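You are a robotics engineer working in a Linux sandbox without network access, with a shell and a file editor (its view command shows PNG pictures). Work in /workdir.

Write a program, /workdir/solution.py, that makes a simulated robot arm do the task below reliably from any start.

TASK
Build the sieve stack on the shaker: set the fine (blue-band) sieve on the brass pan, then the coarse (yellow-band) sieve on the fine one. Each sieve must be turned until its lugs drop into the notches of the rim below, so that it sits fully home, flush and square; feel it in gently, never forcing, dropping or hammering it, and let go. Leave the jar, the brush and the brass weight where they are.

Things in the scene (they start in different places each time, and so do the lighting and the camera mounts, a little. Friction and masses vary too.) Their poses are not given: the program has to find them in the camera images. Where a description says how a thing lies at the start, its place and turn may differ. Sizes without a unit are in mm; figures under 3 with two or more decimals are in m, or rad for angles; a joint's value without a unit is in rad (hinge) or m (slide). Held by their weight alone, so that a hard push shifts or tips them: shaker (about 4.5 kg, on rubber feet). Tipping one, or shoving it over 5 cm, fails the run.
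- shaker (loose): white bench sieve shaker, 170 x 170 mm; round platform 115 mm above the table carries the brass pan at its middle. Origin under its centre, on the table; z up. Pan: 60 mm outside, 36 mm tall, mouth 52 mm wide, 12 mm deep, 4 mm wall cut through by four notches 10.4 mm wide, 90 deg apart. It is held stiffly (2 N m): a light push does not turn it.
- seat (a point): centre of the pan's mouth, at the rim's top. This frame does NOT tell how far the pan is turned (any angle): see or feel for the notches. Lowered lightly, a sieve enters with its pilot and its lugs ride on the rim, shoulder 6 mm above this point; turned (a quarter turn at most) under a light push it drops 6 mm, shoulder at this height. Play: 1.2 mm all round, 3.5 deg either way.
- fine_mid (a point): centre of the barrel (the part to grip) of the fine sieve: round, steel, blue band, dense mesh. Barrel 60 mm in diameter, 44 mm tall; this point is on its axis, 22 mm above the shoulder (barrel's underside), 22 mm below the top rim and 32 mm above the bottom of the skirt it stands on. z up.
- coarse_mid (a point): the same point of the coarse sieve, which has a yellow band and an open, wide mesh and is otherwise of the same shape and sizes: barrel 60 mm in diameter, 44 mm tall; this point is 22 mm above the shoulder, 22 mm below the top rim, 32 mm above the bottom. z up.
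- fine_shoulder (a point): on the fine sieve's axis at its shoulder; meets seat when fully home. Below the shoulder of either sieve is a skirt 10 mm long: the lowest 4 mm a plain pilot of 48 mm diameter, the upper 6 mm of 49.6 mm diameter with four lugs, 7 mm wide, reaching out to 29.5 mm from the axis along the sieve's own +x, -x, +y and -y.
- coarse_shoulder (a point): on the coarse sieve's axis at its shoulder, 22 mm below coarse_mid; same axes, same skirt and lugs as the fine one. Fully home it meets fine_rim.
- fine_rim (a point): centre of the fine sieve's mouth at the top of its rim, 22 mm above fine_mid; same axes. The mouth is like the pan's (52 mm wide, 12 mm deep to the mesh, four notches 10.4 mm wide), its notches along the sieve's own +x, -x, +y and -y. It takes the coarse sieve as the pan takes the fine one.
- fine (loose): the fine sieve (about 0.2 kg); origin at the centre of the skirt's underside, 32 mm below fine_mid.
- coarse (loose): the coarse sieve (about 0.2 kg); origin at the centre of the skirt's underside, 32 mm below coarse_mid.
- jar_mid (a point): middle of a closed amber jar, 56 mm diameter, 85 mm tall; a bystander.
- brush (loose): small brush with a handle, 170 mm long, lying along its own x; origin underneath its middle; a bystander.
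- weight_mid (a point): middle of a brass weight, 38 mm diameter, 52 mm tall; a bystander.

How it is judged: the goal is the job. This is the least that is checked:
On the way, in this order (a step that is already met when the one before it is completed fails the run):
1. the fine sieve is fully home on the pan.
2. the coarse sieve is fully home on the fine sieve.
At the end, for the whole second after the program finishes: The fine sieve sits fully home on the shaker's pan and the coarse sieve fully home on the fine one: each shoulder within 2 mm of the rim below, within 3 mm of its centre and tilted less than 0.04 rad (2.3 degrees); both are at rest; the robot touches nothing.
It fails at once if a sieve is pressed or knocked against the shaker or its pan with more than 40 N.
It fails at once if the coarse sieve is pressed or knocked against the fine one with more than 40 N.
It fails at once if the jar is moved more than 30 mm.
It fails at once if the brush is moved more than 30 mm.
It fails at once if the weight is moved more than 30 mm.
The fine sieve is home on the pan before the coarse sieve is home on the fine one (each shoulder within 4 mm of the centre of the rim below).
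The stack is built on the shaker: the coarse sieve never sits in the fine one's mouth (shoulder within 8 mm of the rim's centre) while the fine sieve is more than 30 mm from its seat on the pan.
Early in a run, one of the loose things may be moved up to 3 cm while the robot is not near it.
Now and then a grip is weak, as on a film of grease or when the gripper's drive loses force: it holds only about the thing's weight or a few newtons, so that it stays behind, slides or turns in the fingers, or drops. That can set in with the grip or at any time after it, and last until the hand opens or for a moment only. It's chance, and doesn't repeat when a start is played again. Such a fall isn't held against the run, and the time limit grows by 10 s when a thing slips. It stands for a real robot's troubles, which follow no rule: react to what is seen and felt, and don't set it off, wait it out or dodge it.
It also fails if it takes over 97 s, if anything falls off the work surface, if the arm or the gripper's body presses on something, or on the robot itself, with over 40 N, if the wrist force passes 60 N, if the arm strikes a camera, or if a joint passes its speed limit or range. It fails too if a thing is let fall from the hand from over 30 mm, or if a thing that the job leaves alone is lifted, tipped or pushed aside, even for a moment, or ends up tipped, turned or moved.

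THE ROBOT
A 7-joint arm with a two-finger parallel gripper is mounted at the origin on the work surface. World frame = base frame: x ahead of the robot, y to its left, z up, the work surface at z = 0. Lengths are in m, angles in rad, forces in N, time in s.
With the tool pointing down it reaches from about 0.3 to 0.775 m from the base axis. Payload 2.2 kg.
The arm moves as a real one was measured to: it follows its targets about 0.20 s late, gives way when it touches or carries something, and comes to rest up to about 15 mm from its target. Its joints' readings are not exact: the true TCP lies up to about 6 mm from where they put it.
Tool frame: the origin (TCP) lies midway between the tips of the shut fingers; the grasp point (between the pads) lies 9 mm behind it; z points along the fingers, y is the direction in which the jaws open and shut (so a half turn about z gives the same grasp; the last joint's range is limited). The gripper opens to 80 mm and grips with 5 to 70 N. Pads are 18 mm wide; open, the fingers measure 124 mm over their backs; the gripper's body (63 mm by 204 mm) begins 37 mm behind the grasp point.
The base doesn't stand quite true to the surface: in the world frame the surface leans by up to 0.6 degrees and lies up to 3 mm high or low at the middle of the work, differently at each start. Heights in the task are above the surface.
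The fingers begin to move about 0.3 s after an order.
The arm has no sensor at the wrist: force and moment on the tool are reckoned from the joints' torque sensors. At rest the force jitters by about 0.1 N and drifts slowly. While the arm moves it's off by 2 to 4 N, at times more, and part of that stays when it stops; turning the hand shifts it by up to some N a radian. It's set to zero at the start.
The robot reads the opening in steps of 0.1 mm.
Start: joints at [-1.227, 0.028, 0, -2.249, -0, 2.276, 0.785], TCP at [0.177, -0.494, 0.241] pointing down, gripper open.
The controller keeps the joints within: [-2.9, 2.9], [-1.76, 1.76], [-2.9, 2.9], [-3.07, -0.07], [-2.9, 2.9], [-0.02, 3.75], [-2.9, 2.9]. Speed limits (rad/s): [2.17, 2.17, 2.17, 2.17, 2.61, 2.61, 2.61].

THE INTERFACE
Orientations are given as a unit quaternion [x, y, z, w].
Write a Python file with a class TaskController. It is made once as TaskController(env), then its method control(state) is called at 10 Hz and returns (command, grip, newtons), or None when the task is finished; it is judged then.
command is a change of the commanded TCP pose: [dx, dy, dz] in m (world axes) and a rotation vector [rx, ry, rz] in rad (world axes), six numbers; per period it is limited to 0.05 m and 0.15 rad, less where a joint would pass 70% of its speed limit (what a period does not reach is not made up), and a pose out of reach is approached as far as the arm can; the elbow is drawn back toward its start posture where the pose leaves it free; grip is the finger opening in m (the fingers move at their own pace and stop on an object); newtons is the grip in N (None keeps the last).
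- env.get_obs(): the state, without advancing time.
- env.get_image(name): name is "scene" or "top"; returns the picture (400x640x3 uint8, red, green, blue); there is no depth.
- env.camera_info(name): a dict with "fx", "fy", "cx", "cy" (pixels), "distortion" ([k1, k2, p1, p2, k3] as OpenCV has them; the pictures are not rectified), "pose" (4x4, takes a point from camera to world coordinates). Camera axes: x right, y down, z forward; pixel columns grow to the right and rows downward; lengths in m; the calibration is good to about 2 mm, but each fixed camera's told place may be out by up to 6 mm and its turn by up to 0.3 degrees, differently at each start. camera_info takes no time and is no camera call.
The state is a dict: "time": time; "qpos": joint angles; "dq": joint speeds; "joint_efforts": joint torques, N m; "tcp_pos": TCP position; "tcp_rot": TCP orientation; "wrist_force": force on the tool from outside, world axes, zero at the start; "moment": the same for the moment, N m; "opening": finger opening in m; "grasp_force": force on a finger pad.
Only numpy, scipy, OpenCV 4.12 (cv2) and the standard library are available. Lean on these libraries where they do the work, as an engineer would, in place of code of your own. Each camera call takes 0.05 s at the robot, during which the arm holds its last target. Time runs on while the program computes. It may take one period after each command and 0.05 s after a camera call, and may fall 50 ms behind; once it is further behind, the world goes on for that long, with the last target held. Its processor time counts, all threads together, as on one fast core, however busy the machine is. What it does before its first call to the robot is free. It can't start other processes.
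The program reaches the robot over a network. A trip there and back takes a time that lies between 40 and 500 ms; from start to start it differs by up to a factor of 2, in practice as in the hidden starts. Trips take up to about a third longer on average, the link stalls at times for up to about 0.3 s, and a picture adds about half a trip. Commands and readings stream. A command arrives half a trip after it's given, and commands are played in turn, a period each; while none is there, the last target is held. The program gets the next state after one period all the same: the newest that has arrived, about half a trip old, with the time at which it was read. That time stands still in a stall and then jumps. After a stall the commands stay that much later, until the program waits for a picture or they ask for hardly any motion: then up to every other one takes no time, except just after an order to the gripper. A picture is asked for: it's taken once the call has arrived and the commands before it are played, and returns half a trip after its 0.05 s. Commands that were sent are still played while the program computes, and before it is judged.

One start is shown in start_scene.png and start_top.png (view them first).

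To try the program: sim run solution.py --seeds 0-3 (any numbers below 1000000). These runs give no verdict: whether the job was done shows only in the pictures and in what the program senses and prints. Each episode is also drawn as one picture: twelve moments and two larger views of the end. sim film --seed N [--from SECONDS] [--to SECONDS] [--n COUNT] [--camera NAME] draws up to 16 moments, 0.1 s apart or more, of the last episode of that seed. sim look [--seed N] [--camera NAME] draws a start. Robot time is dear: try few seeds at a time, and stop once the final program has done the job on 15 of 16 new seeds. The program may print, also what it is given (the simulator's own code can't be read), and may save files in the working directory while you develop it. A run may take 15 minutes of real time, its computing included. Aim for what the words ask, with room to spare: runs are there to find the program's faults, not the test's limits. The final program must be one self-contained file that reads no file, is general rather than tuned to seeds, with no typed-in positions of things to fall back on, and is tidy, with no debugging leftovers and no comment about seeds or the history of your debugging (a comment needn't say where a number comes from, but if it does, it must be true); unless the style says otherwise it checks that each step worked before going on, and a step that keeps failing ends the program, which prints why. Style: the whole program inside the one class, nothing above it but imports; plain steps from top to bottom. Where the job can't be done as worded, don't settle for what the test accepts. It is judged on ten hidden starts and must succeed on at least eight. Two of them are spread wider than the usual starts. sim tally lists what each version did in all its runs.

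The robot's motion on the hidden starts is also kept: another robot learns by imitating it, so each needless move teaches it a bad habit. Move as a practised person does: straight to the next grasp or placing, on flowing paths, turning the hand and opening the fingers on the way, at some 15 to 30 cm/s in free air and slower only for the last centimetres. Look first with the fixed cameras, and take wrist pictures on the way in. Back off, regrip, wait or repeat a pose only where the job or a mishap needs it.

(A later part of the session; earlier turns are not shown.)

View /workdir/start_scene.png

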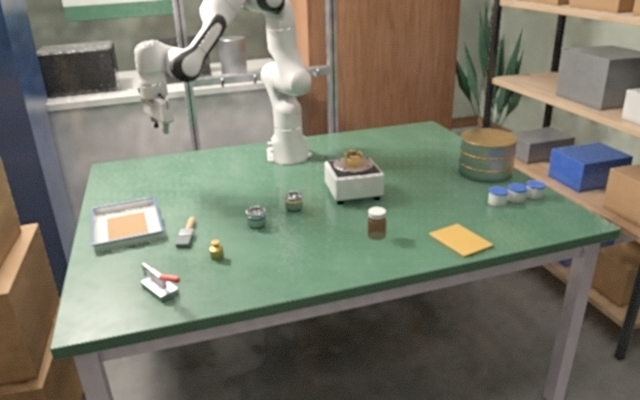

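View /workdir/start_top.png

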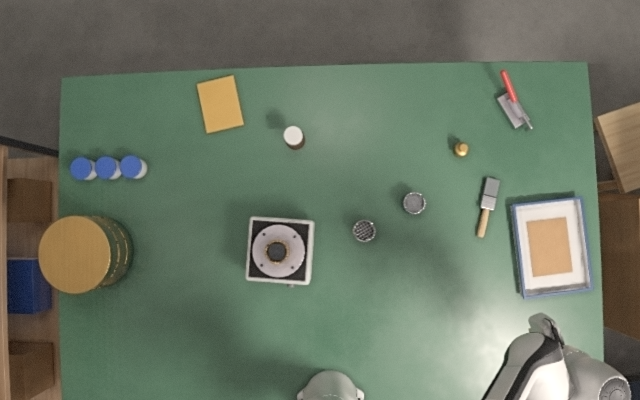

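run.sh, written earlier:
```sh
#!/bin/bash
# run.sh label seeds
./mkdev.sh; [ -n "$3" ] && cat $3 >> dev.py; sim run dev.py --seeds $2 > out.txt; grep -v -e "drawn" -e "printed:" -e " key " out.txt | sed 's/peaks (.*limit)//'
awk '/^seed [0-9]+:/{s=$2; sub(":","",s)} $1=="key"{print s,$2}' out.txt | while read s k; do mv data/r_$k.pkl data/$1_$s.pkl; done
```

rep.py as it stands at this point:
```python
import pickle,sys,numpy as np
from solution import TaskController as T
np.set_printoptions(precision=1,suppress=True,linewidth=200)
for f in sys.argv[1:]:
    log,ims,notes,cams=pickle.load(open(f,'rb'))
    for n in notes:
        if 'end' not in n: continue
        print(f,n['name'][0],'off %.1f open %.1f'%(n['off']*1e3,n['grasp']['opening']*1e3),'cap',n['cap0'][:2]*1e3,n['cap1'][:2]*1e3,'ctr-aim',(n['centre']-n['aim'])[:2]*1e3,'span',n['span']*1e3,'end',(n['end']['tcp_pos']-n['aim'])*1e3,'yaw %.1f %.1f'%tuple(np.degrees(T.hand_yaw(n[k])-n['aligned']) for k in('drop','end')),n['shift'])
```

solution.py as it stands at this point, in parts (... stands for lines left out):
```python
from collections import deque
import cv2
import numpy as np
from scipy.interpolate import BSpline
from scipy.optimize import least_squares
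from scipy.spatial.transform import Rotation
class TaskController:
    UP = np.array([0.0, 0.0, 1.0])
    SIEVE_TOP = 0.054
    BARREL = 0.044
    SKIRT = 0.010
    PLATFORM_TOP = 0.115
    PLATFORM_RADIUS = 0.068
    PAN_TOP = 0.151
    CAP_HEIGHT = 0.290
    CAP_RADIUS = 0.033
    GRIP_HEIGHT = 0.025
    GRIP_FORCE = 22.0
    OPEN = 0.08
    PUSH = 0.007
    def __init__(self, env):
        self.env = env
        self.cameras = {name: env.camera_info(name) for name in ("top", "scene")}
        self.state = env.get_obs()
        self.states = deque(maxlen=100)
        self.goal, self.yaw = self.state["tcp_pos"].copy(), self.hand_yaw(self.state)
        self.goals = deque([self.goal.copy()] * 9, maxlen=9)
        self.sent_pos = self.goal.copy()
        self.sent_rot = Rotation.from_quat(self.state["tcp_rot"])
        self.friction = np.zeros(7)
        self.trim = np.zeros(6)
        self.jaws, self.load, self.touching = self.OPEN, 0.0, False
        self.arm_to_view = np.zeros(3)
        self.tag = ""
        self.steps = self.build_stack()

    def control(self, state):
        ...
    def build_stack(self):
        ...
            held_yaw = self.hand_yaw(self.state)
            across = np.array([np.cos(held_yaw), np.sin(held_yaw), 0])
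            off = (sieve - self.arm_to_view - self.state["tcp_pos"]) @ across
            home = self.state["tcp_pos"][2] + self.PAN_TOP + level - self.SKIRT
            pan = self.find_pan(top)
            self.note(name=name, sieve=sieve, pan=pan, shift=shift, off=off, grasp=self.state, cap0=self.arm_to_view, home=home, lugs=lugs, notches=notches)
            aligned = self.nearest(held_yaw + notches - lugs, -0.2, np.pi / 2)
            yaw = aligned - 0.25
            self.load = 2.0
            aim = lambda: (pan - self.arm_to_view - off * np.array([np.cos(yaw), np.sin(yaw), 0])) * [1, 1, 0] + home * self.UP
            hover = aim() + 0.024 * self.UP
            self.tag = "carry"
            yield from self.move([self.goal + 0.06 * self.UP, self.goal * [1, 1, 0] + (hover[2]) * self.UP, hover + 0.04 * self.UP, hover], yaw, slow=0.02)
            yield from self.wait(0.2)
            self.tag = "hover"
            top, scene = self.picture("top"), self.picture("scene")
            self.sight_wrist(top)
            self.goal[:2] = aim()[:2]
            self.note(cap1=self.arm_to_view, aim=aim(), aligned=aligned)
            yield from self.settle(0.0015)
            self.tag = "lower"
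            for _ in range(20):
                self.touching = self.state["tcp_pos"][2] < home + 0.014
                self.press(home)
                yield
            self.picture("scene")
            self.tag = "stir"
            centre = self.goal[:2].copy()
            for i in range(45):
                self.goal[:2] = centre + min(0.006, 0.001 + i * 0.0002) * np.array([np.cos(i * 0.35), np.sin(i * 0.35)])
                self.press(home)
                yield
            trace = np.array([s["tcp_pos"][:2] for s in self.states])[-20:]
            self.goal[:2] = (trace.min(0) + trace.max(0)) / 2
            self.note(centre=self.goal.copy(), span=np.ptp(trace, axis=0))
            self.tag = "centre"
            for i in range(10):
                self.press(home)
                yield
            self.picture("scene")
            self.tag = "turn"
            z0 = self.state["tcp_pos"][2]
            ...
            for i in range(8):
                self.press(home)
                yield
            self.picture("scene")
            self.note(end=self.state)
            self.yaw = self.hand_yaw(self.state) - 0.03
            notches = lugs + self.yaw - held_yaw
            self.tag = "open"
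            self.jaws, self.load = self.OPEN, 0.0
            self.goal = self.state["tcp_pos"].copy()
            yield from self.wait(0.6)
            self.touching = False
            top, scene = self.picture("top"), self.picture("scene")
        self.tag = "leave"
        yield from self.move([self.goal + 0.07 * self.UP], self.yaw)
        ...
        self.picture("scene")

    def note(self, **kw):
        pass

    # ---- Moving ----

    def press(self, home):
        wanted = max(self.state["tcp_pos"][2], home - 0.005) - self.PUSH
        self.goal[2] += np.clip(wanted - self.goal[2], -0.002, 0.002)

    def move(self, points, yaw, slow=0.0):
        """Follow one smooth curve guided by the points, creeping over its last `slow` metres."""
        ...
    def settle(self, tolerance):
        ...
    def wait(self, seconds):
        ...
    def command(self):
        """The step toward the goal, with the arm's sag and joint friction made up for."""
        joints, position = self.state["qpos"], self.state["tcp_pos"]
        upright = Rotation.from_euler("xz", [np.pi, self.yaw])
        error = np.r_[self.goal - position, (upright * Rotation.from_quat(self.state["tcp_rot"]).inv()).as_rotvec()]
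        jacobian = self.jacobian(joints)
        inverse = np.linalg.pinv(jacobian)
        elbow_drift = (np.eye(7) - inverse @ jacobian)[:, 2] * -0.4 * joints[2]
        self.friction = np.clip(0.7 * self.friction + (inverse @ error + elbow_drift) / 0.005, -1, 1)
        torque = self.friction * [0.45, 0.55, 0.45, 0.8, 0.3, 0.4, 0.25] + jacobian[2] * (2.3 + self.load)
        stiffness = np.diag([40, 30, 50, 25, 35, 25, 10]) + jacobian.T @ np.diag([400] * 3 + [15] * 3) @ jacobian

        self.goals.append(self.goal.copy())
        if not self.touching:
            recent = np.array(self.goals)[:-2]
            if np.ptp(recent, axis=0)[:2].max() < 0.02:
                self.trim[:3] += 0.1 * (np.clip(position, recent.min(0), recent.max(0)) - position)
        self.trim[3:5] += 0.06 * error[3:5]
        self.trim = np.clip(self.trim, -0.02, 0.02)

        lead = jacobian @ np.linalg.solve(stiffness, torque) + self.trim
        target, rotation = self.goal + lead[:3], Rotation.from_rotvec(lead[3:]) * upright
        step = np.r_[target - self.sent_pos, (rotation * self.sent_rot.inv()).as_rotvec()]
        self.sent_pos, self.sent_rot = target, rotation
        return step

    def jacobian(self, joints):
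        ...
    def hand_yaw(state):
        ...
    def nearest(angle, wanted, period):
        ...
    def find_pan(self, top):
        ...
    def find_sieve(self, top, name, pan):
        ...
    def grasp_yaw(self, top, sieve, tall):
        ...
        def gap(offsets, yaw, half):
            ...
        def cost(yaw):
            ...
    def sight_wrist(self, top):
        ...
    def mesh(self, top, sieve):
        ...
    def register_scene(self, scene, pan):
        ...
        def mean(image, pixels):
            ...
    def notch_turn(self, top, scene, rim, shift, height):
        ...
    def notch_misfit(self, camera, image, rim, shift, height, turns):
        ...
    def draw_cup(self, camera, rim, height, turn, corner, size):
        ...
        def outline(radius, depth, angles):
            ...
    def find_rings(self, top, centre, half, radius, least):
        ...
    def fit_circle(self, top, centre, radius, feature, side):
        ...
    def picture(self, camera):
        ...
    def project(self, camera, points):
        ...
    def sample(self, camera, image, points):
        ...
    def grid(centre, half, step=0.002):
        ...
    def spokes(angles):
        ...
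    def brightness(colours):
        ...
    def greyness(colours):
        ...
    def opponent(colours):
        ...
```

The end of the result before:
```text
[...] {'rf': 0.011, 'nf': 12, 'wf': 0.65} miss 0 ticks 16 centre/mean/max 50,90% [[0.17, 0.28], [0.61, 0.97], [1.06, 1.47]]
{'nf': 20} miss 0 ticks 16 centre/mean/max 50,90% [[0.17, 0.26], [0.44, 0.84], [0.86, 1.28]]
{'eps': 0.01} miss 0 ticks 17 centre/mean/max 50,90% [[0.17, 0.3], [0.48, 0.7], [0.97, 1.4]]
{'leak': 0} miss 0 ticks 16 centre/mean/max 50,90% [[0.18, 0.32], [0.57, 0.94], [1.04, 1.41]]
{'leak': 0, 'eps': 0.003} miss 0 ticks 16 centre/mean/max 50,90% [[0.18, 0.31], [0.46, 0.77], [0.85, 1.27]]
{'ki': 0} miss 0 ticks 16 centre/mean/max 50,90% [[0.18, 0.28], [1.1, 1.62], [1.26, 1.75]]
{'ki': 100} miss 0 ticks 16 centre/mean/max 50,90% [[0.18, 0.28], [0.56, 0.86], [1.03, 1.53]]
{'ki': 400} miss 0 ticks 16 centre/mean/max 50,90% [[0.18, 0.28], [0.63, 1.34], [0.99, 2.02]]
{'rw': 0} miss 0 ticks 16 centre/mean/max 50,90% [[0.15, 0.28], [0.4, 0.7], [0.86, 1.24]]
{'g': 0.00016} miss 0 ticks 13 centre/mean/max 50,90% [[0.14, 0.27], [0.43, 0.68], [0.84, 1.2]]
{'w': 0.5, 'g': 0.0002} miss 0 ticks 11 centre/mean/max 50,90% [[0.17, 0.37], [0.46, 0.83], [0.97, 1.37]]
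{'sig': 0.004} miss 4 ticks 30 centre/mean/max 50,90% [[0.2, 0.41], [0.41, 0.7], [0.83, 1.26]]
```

```bash
cd /workdir; cat > ed.py <<'E'
s=open('solution.py').read()
a=s.index('            self.tag = "lower"');b=s.index('            self.tag = "open"')
s=s[:a]+'''            self.tag = "lower"
            yield from self.lower(home)
            self.note(touch=self.state)
            start = self.yaw
            for stop in (0.5, -0.2, -0.7, -1.2, -1.7):
                self.tag = "feel"
                ok = yield from self.feel_centre()
                self.tag = "turn"
                if ok and (yield from self.turn_to(start + stop)):
                    break
            else:
                raise RuntimeError("no drop")
            self.picture("scene")
            self.note(end=self.state)
            notches = lugs + self.yaw - held_yaw
'''+s[b:]
s=s.replace("yaw = aligned - 0.25","yaw = aligned - 0.2")
s=s.replace("self.jaws, self.load = self.OPEN, 0.0","self.jaws, self.load, self.touching = self.OPEN, 0.0, False")
a=s.index('    def press(self');b=s.index('    def move(')
s=s[:a]+'''    def lower(self, home):
        while self.state["tcp_pos"][2] > home - 0.008:
            self.goal[2] = max(self.goal[2] - 0.002, self.state["tcp_pos"][2] - 0.008)
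            yield
            now, before = self.states[-1], self.states[-3]
            pushing = now["tcp_pos"][2] - self.goals[-5][2] > 0.004
            if pushing and before["tcp_pos"][2] - now["tcp_pos"][2] < 0.003 * (now["time"] - before["time"]):
                return True
        return False

    def press(self, place, sideways):
        self.goal = np.r_[place, self.state["tcp_pos"][2]]
        self.push, self.touching = np.r_[sideways, -6.0], True
        yield

    def slide(self, place):
        way = place - self.state["tcp_pos"][:2]
        yield from self.press(place, 1.5 * way / max(np.linalg.norm(way), 0.002))

    def feel_centre(self):
        start, level = self.goal[:2].copy(), self.state["tcp_pos"][2]
        angle, reach, trace = 0.0, 0.0015, []
        while self.state["tcp_pos"][2] > level - 0.002:
            angle, reach = angle + 0.45, reach + 0.00018
            if reach > 0.013:
                return False
            yield from self.slide(start + reach * self.spokes(angle)[:2])
            trace.append(self.state["tcp_pos"][:2])
            if reach > 0.007 and self.enclose(trace)[1] < 0.003:
                break
        self.note(spiral=(len(trace), round((level - self.state["tcp_pos"][2]) * 1e3)))
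        self.tag = "ring"
        trace = [self.state["tcp_pos"][:2]]
        for _ in range(15):
            angle += 0.5
            yield from self.slide(self.enclose(trace)[0] + 0.008 * self.spokes(angle)[:2])
            trace.append(self.state["tcp_pos"][:2])
        for _ in range(5):
            centre, radius = self.enclose(trace)
            wall = [p for p in trace if np.linalg.norm(p - centre) > radius - 0.0004][-1]
            yield from self.slide(centre + (wall - centre) * max(1 - 0.0022 / radius, 0))
            trace.append(self.state["tcp_pos"][:2])
        self.note(centre=self.goal.copy(), span=np.array([radius]))
        return True

    def turn_to(self, stop):
        centre, level, sideways = self.goal[:2].copy(), self.state["tcp_pos"][2], np.zeros(2)
        sense = np.sign(stop - self.yaw)
        for _ in range(int(abs(stop - self.yaw) / 0.022) + 5):
            self.yaw += np.clip(stop - self.yaw, -0.022, 0.022)
            sideways = np.clip(sideways + 200 * (centre - self.state["tcp_pos"][:2]), -3, 3)
            yield from self.press(centre, sideways)
            if self.state["tcp_pos"][2] < level - 0.0015:
                self.note(drop=self.state)
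                self.yaw = self.hand_yaw(self.state)
                self.tag = "home"
                for _ in range(10):
                    yield from self.press(centre, sideways)
                return True
        return False

    @staticmethod
    def enclose(points):
        centre, radius = cv2.minEnclosingCircle(np.float32(points) * 1000)
        return np.array(centre) / 1000, radius / 1000

'''+s[b:]
s=s.replace("[0.45, 0.55, 0.45, 0.8, 0.3, 0.4, 0.25] + jacobian[2] * (2.3 + self.load)","[0.7, 0.9, 0.7, 0.85, 0.5, 0.6, 0.25] + jacobian[2] * (2.8 + self.load)\n        if self.touching:\n            torque += self.push @ jacobian[:3]")
a=s.index('        if not self.touching:');b=s.index('        lead = ')
s=s[:a]+'''        recent = np.array(self.goals)[:-2]
        if not self.touching and np.ptp(self.goals, axis=0).max() < 0.025:
            miss = np.r_[np.clip(position, recent.min(0), recent.max(0)) - position, error[3:]]
            self.trim = np.clip(self.trim + miss * [0.1, 0.1, 0, 0.06, 0.06, 0], -0.008, 0.008)

'''+s[b:]
s=s.replace("self.sent_pos = self.goal.copy()","self.sent_pos = self.goal + 0.001 * self.UP")
s=s.replace("(inverse @ error + elbow_drift)","(inverse @ (error * [1, 1, 1, 0.3, 0.3, 1]) + elbow_drift)")
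open('solution.py','w').write(s)
E
python3 ed.py; sed -i "s/,n\['shift'\])/,n['spiral'],'touch',(n['touch']['tcp_pos']-n['aim'])*1e3)/" rep.py; ./run.sh b 0-3; python3 rep.py data/b_*.pkl; python3 pc.py data/b_?.pkl
```

View /workdir/pics/plot.png

View /workdir/pics/z0.png

```text
seed 0: ran (71.79 s, 0.32 s of it while the program computed)
  : {'wrist_N': 11.52, 'joint_speed': 0.71}
    Stopped: no drop
seed 1: ran (60.11 s, 0.3 s of it while the program computed)
  : {'wrist_N': 9.01, 'joint_speed': 0.47}
    Stopped: no drop
seed 2: ran (68.63 s, 0.34 s of it while the program computed)
  : {'wrist_N': 10.36, 'joint_speed': 0.46}
    Stopped: no drop
seed 3: ran (66.08 s, 0.33 s of it while the program computed)
  : {'wrist_N': 11.4, 'joint_speed': 0.61}
    Stopped: no drop
4 run
data/b_0.pkl f off -0.5 open 59.5 cap [3.4 0.9] [4.5 2.8] ctr-aim [-5.1 -1.7] span [2.6] end [-6.4 -2.4  2.4] yaw -0.8 -0.6 (39, 3) touch [ 1.2 -1.1 12.3]
data/b_1.pkl f off 0.2 open 59.6 cap [-5.2  8.5] [-4.9  7. ] ctr-aim [ 3.1 -3.7] span [2.7] end [ 2.5 -3.7  1. ] yaw -2.7 -2.4 (14, 2) touch [ 1.2 -0.2 10.5]
data/b_2.pkl f off -1.1 open 59.6 cap [5.5 0.7] [4.9 1.5] ctr-aim [ 1.6 -5.5] span [2.7] end [ 0.7 -4.8  2.2] yaw 7.5 7.6 (15, 4) touch [ 0.7 -0.2 12.2]
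data/b_3.pkl f off -0.2 open 59.6 cap [ 0.5 -3. ] [ 0.2 -1.5] ctr-aim [ 4.6 -0.3] span [2.7] end [ 4.1 -0.5  0.3] yaw 4.4 4.6 (18, 3) touch [0.8 0.7 9.9]
```

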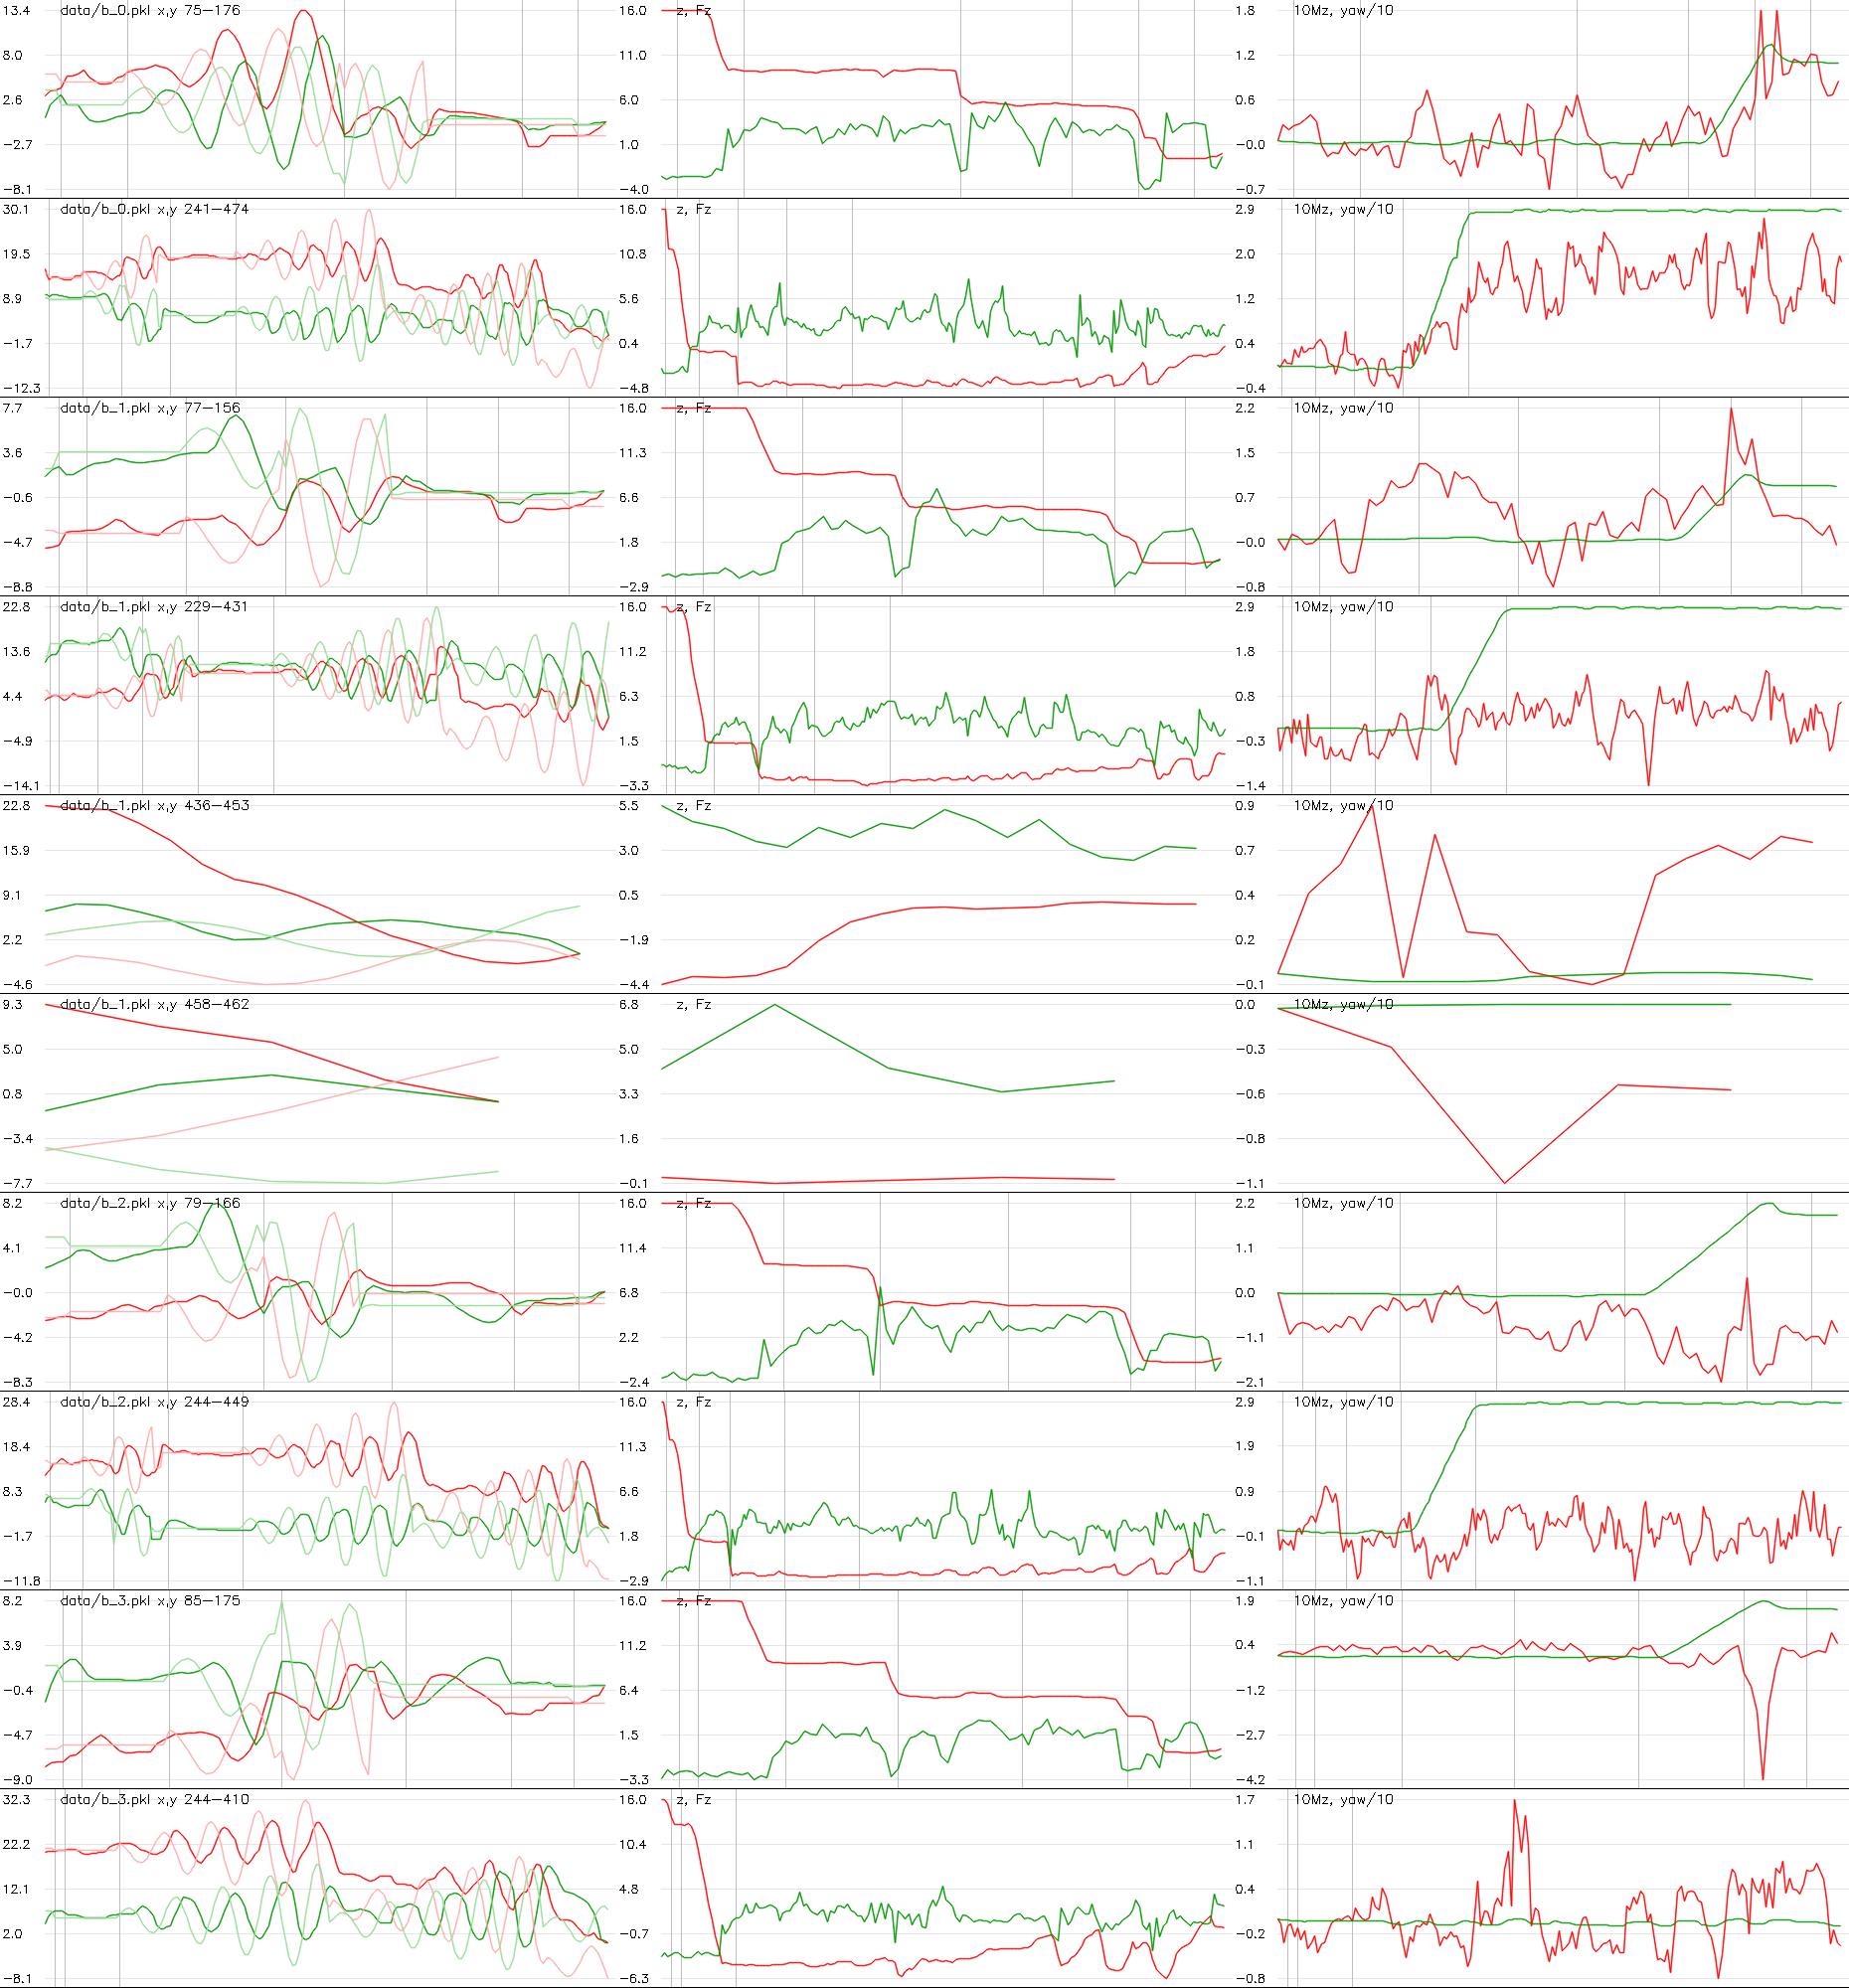

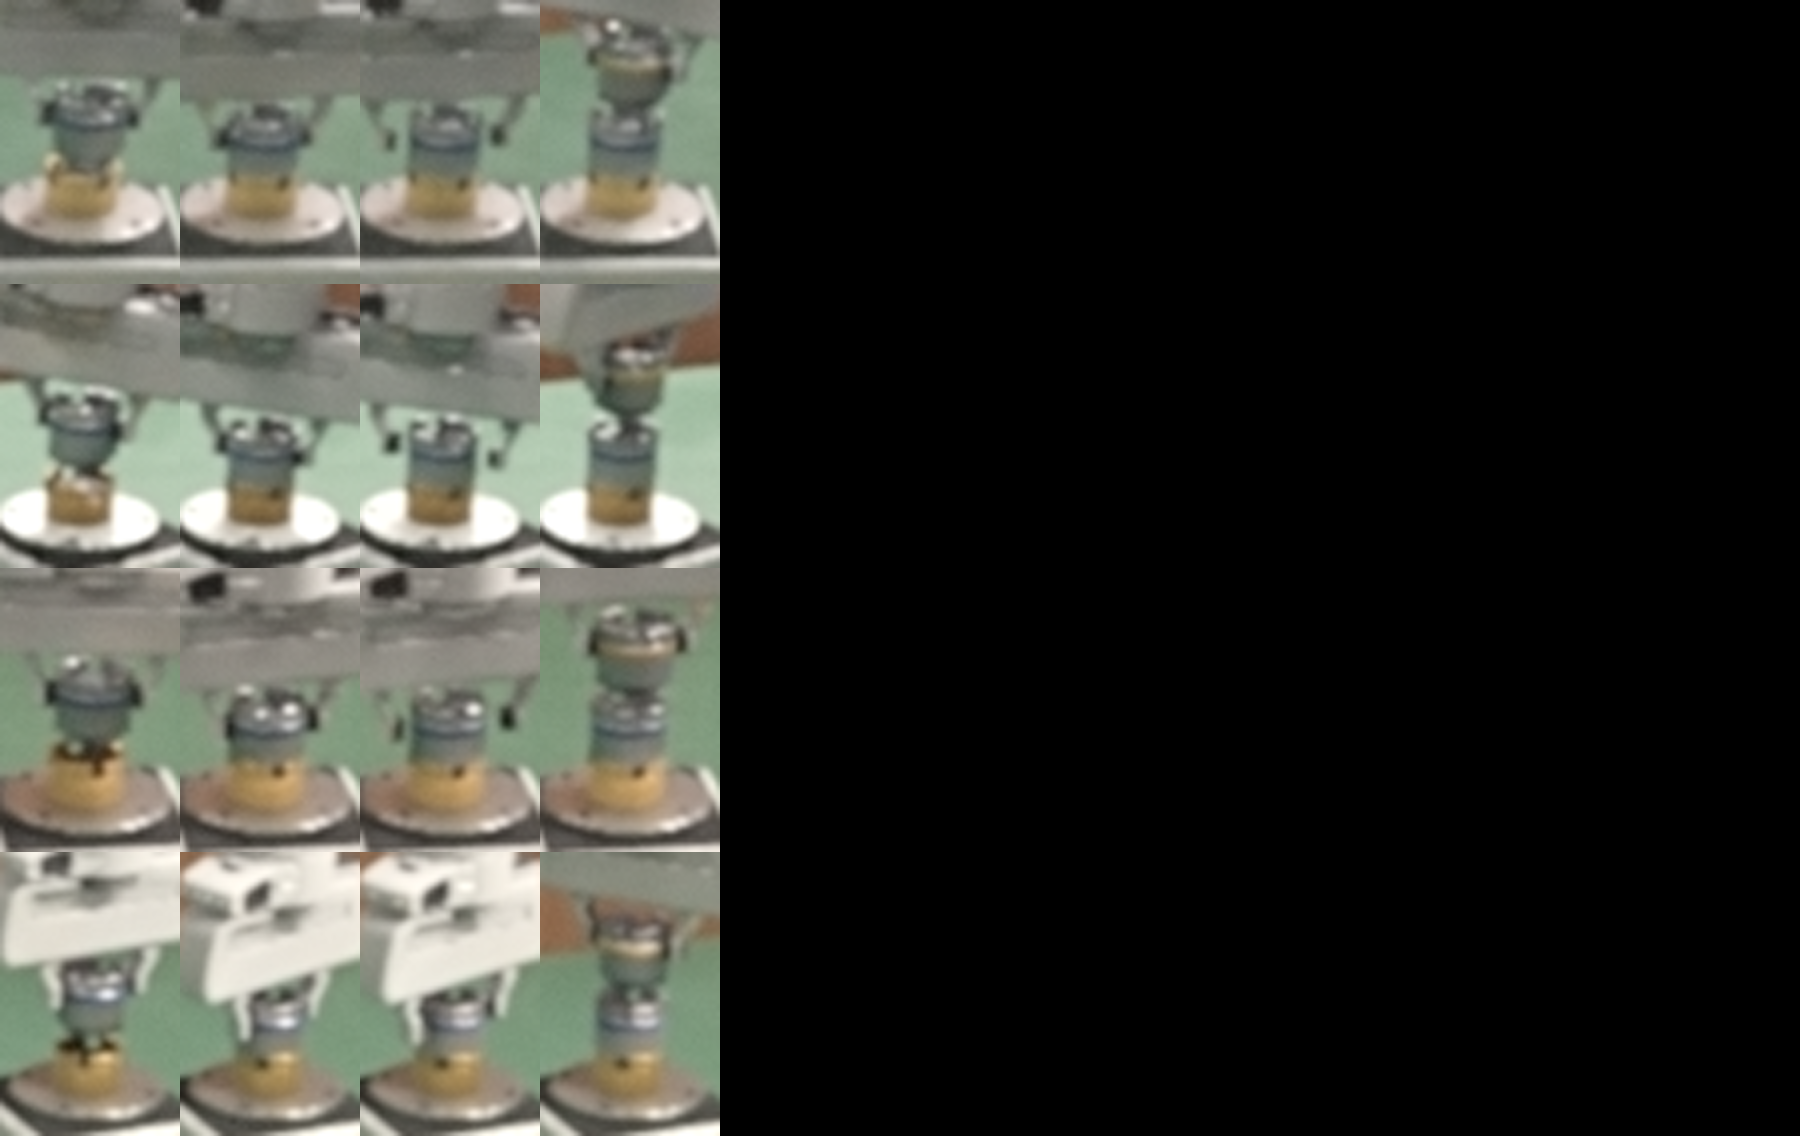

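```bash
cd /workdir; cat > pt.py <<'E'
import pickle,sys,numpy as np,cv2,itertools
from solution import TaskController as T
exec(open('pc.py').read().split('R=[]')[0])
R=[]
for f in sys.argv[1:]:
    log,ims,notes,cams=pickle.load(open(f,'rb'));g=lambda k:np.array([l[k] for l in log]);P=g('tcp_pos')*1e3;tg=g('tag')
    segs=[(k,list(v)) for k,v in itertools.groupby(range(len(log)),lambda i:tg[i])]
    for j,(k,s) in enumerate(segs):
        if 'turn' not in k or len(s)<3: continue
        im=np.full((200,200,3),255,np.uint8);c=g('p')[s[0],:2]*1e3
        for m in range(-7,8): cv2.line(im,(100+m*14,0),(100+m*14,200),(235 if m else 180,)*3);cv2.line(im,(0,100+m*14),(200,100+m*14),(235 if m else 180,)*3)
        for (kk,ss),col in zip(segs[j-2:j+1],[(170,170,170),(255,0,0),(0,0,255)]):
            q=((P[ss+[ss[-1]+1],:2]-c)*[14,-14]+100).astype(np.int32);cv2.polylines(im,[q],False,col,1,cv2.LINE_AA)
            for x in q: cv2.circle(im,tuple(x.tolist()),2,col,-1)
        s=s+[s[-1]+1];n=notes[sum(x[0]=='close' for x in segs[:j])-1]
        R.append(np.hstack([im,panel(np.c_[np.maximum(P[s,2]-P[s[0],2],-1)*10],f+n['name']+' z*10 yaw %.0f..%.0f'%tuple(np.degrees(T.hand_yaw(log[i])-n['aligned']) for i in(s[0],s[-1])),tg[s],W=420)]))
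while len(R)%3:R.append(R[0]*0)
cv2.imwrite('pics/plot.png',np.vstack([np.hstack(R[i:i+3]) for i in range(0,len(R),3)]))
E
python3 pt.py data/b_?.pkl data/a_[123].pkl
```

View /workdir/pics/plot.png

```text
Traceback (most recent call last):
  File "/workdir/pt.py", line 13, in <module>
    q=((P[ss+[ss[-1]+1],:2]-c)*[14,-14]+100).astype(np.int32);cv2.polylines(im,[q],False,col,1,cv2.LINE_AA)
        ~^^^^^^^^^^^^^^^^^^
IndexError: index 673 is out of bounds for axis 0 with size 673
```

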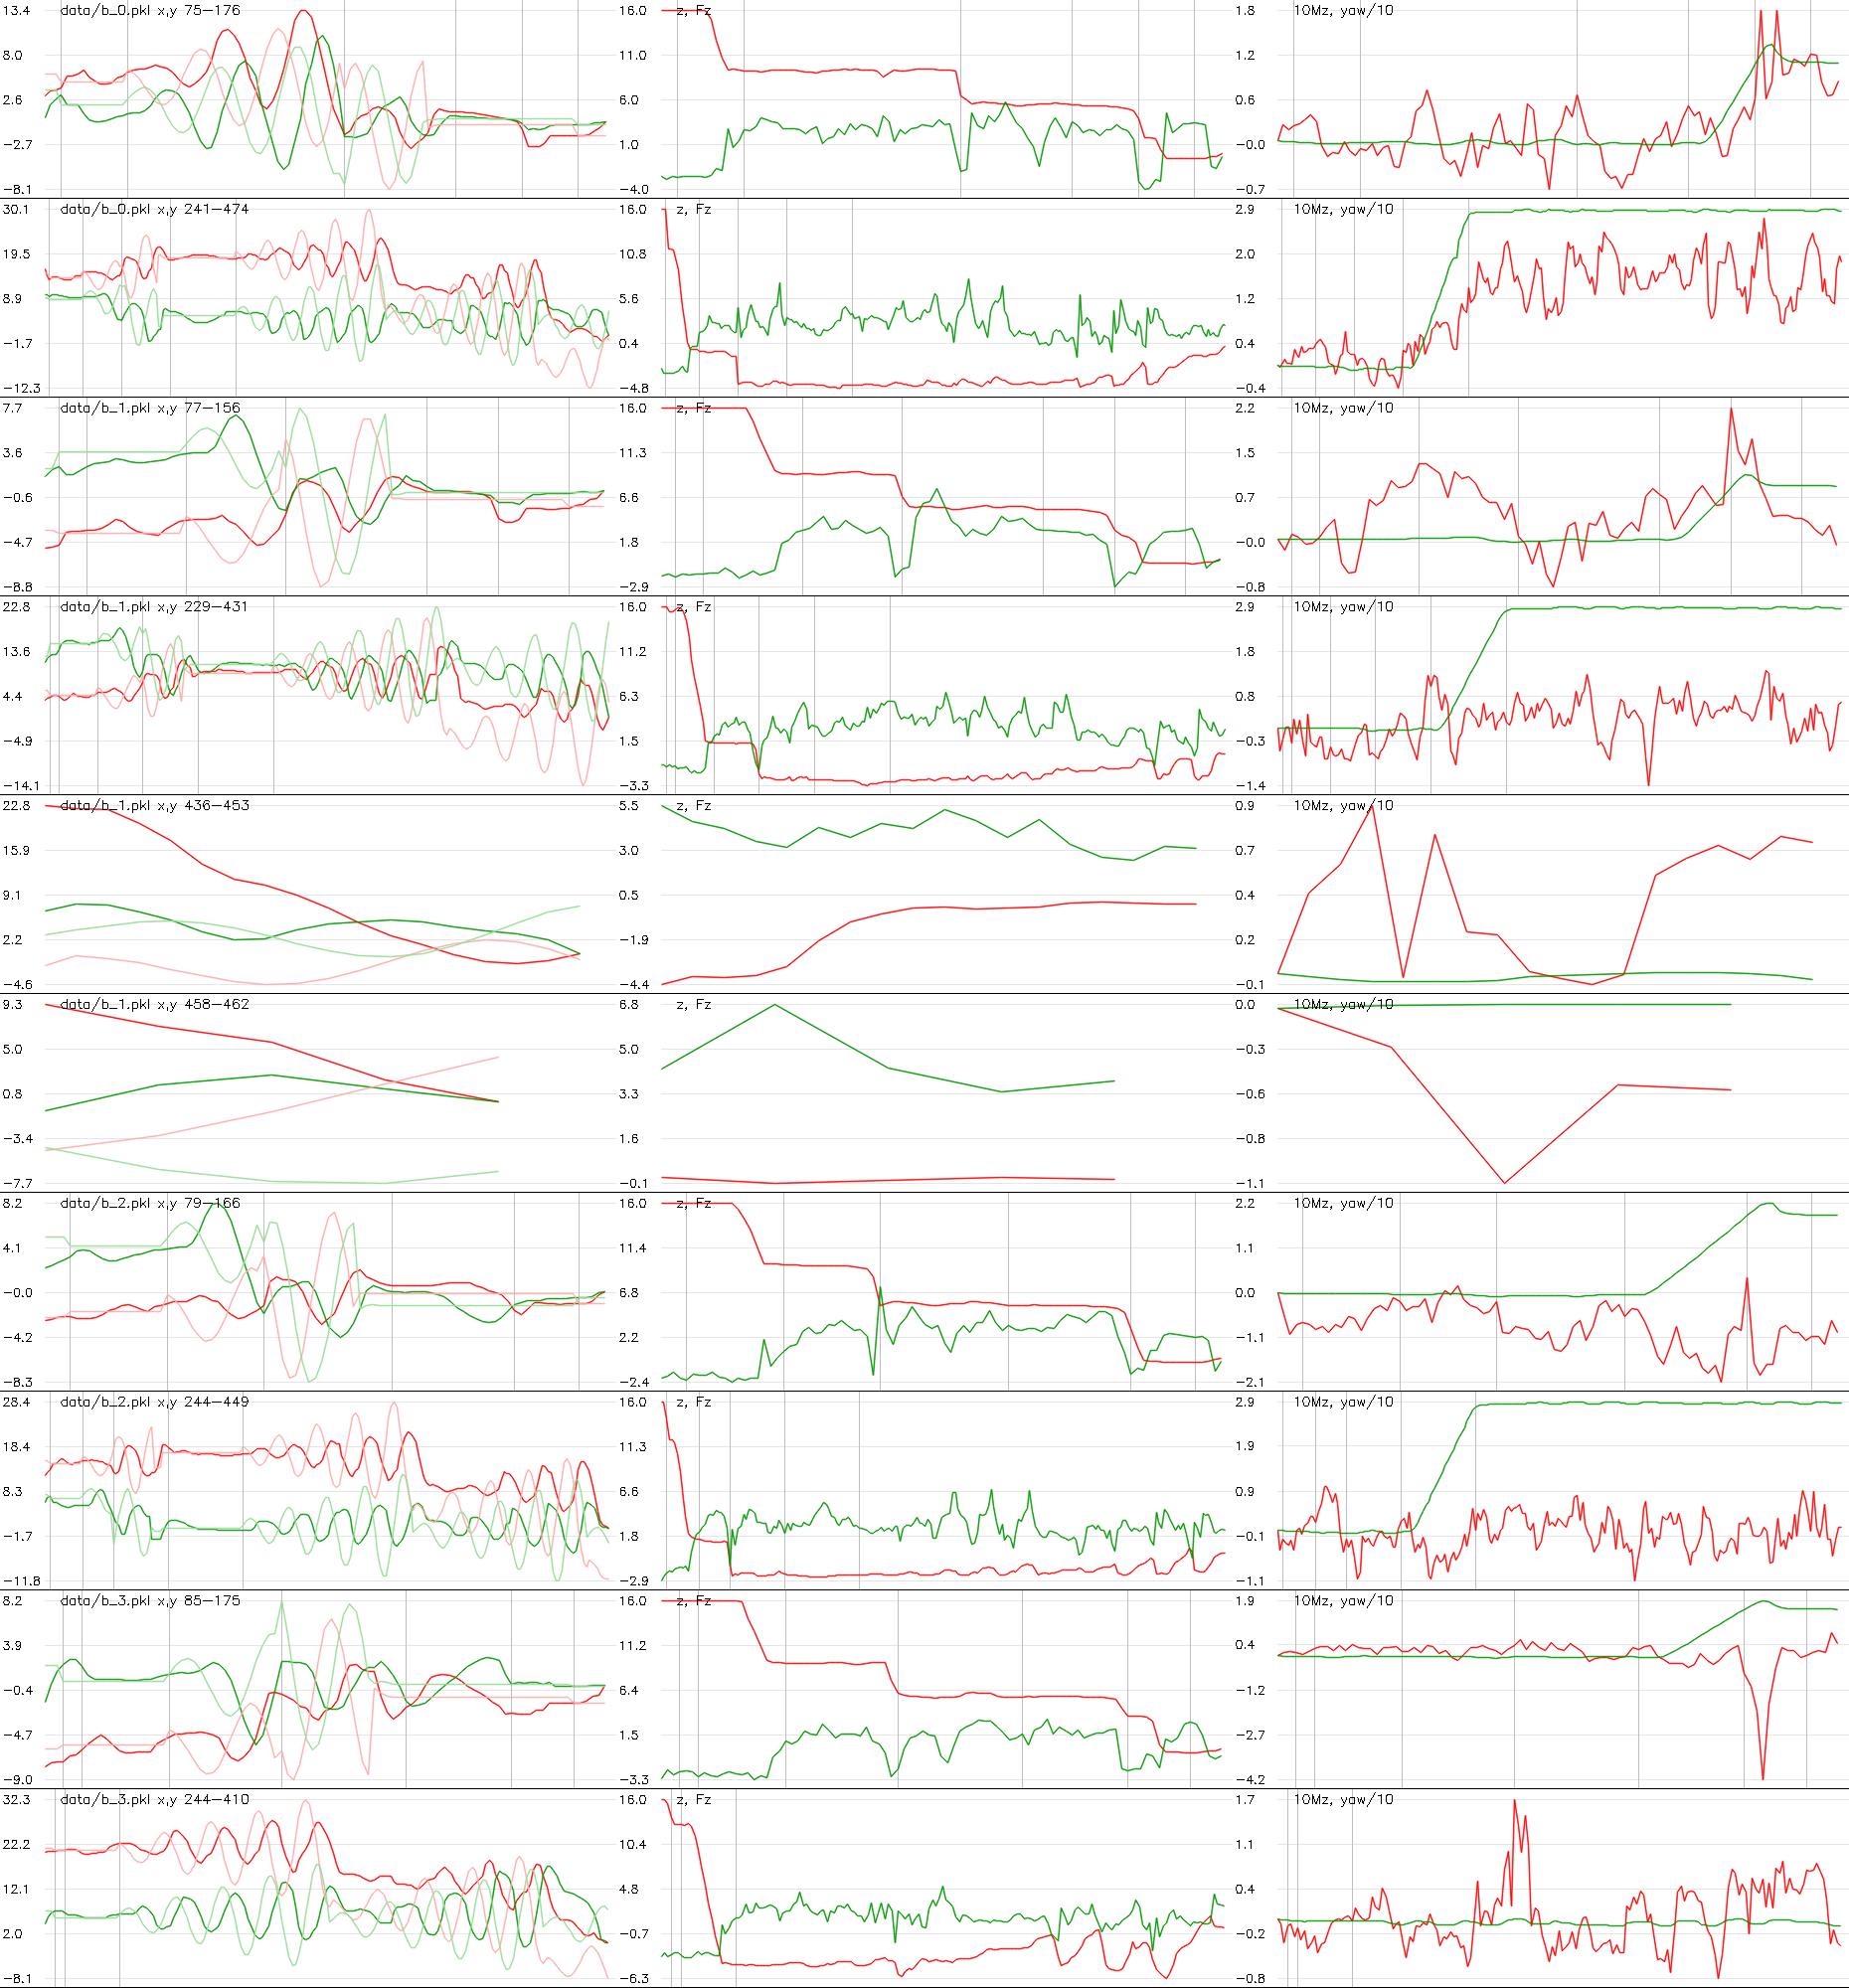

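```bash
cd /workdir; sed -i 's/or len(s)<3: continue/or len(s)<3 or s[-1]+1>=len(log): continue/' pt.py; python3 pt.py data/b_?.pkl data/a_[123].pkl && cp pics/plot.png pics/pt.png
```

View /workdir/pics/pt.png

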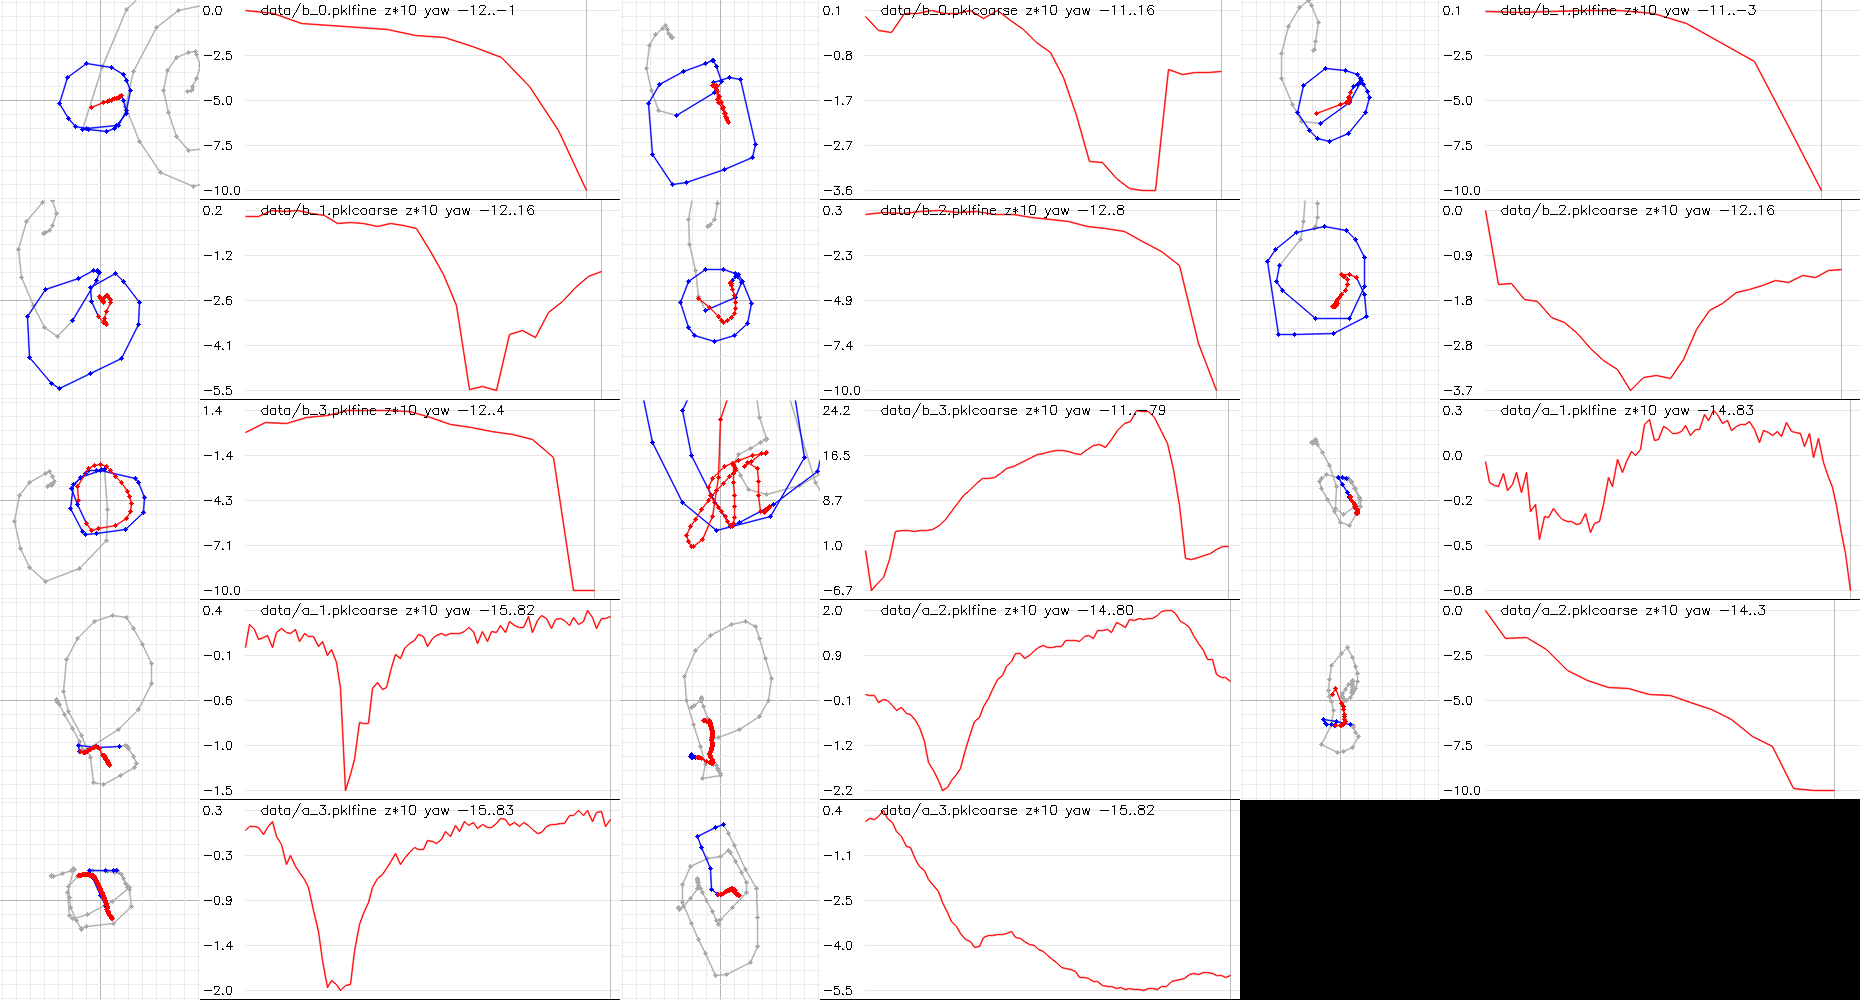

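```bash
cd /workdir; cat > band.py <<'E'
import pickle,sys,numpy as np,cv2
from solution import TaskController as T
from scipy.ndimage import gaussian_filter1d as G
exec(open('pc.py').read().split('R=[]')[0])
R=[]
for f in sys.argv[1:]:
    log,ims,notes,cams=pickle.load(open(f,'rb'));t=T.__new__(T);t.cameras=cams;pan=notes[0]['pan'];sh=notes[0]['shift']
    for tag,c,im,st,i in [x for x in ims if x[1]=='scene' and x[0] in('open','hover')][:2]:
        tw=cams['scene']['pose'][:3,3]-pan;a=np.arctan2(tw[1],tw[0])+np.linspace(-.9,.9,19);h=np.arange(-30,100,.5)
        px=t.project('scene',pan+.03*t.spokes(a)+h[:,None,None]*t.UP/1e3)+sh
        v=np.log(cv2.remap(im.astype(np.float32),px.astype(np.float32),None,cv2.INTER_CUBIC).clip(0)+20)
        y=np.median(v@[.5,.5,-1],1);r=np.median(v@[1,-1,0],1);w=np.median(v@[1,0,-1],1)
        e=h[np.argmin(G(w,4,order=1)*(abs(h)<8))];b=h[np.argmax(G(y,6,order=2)*(h>15)*(h<60))]
        print(f,tag,e,b,b-e,round((st['tcp_pos'][2]-notes[0]['end']['tcp_pos'][2])*1e3,1))
        R.append(panel(np.c_[y,r,v.mean((1,2))-v.mean()]*10,f+tag,h//10,W=450,H=160))
cv2.imwrite('pics/pt.png',np.vstack([np.hstack(R[i:i+4]) for i in range(0,len(R),4)]))
E
python3 band.py data/[ab]_?.pkl
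```

View /workdir/pics/pt.png

```text
data/a_0.pkl hover -3.0 44.5 47.5 10.7
data/a_0.pkl open 3.0 31.0 28.0 1.4
data/a_1.pkl hover -2.0 16.5 18.5 17.5
data/a_1.pkl open -3.0 30.5 33.5 -0.0
data/a_2.pkl hover 7.5 15.5 8.0 16.3
data/a_2.pkl open 4.0 31.0 27.0 0.4
data/a_3.pkl hover 7.5 15.5 8.0 18.3
data/a_3.pkl open 2.5 31.5 29.0 0.0
data/b_0.pkl hover -2.0 41.5 43.5 20.6
data/b_0.pkl open -3.5 24.0 27.5 0.6
data/b_1.pkl hover -3.0 49.0 52.0 22.6
data/b_1.pkl open -2.5 25.5 28.0 -0.0
data/b_2.pkl hover 7.5 15.5 8.0 22.7
data/b_2.pkl open -4.0 25.5 29.5 0.6
data/b_3.pkl hover 7.5 15.5 8.0 23.6
data/b_3.pkl open -5.0 23.5 28.5 0.5
```

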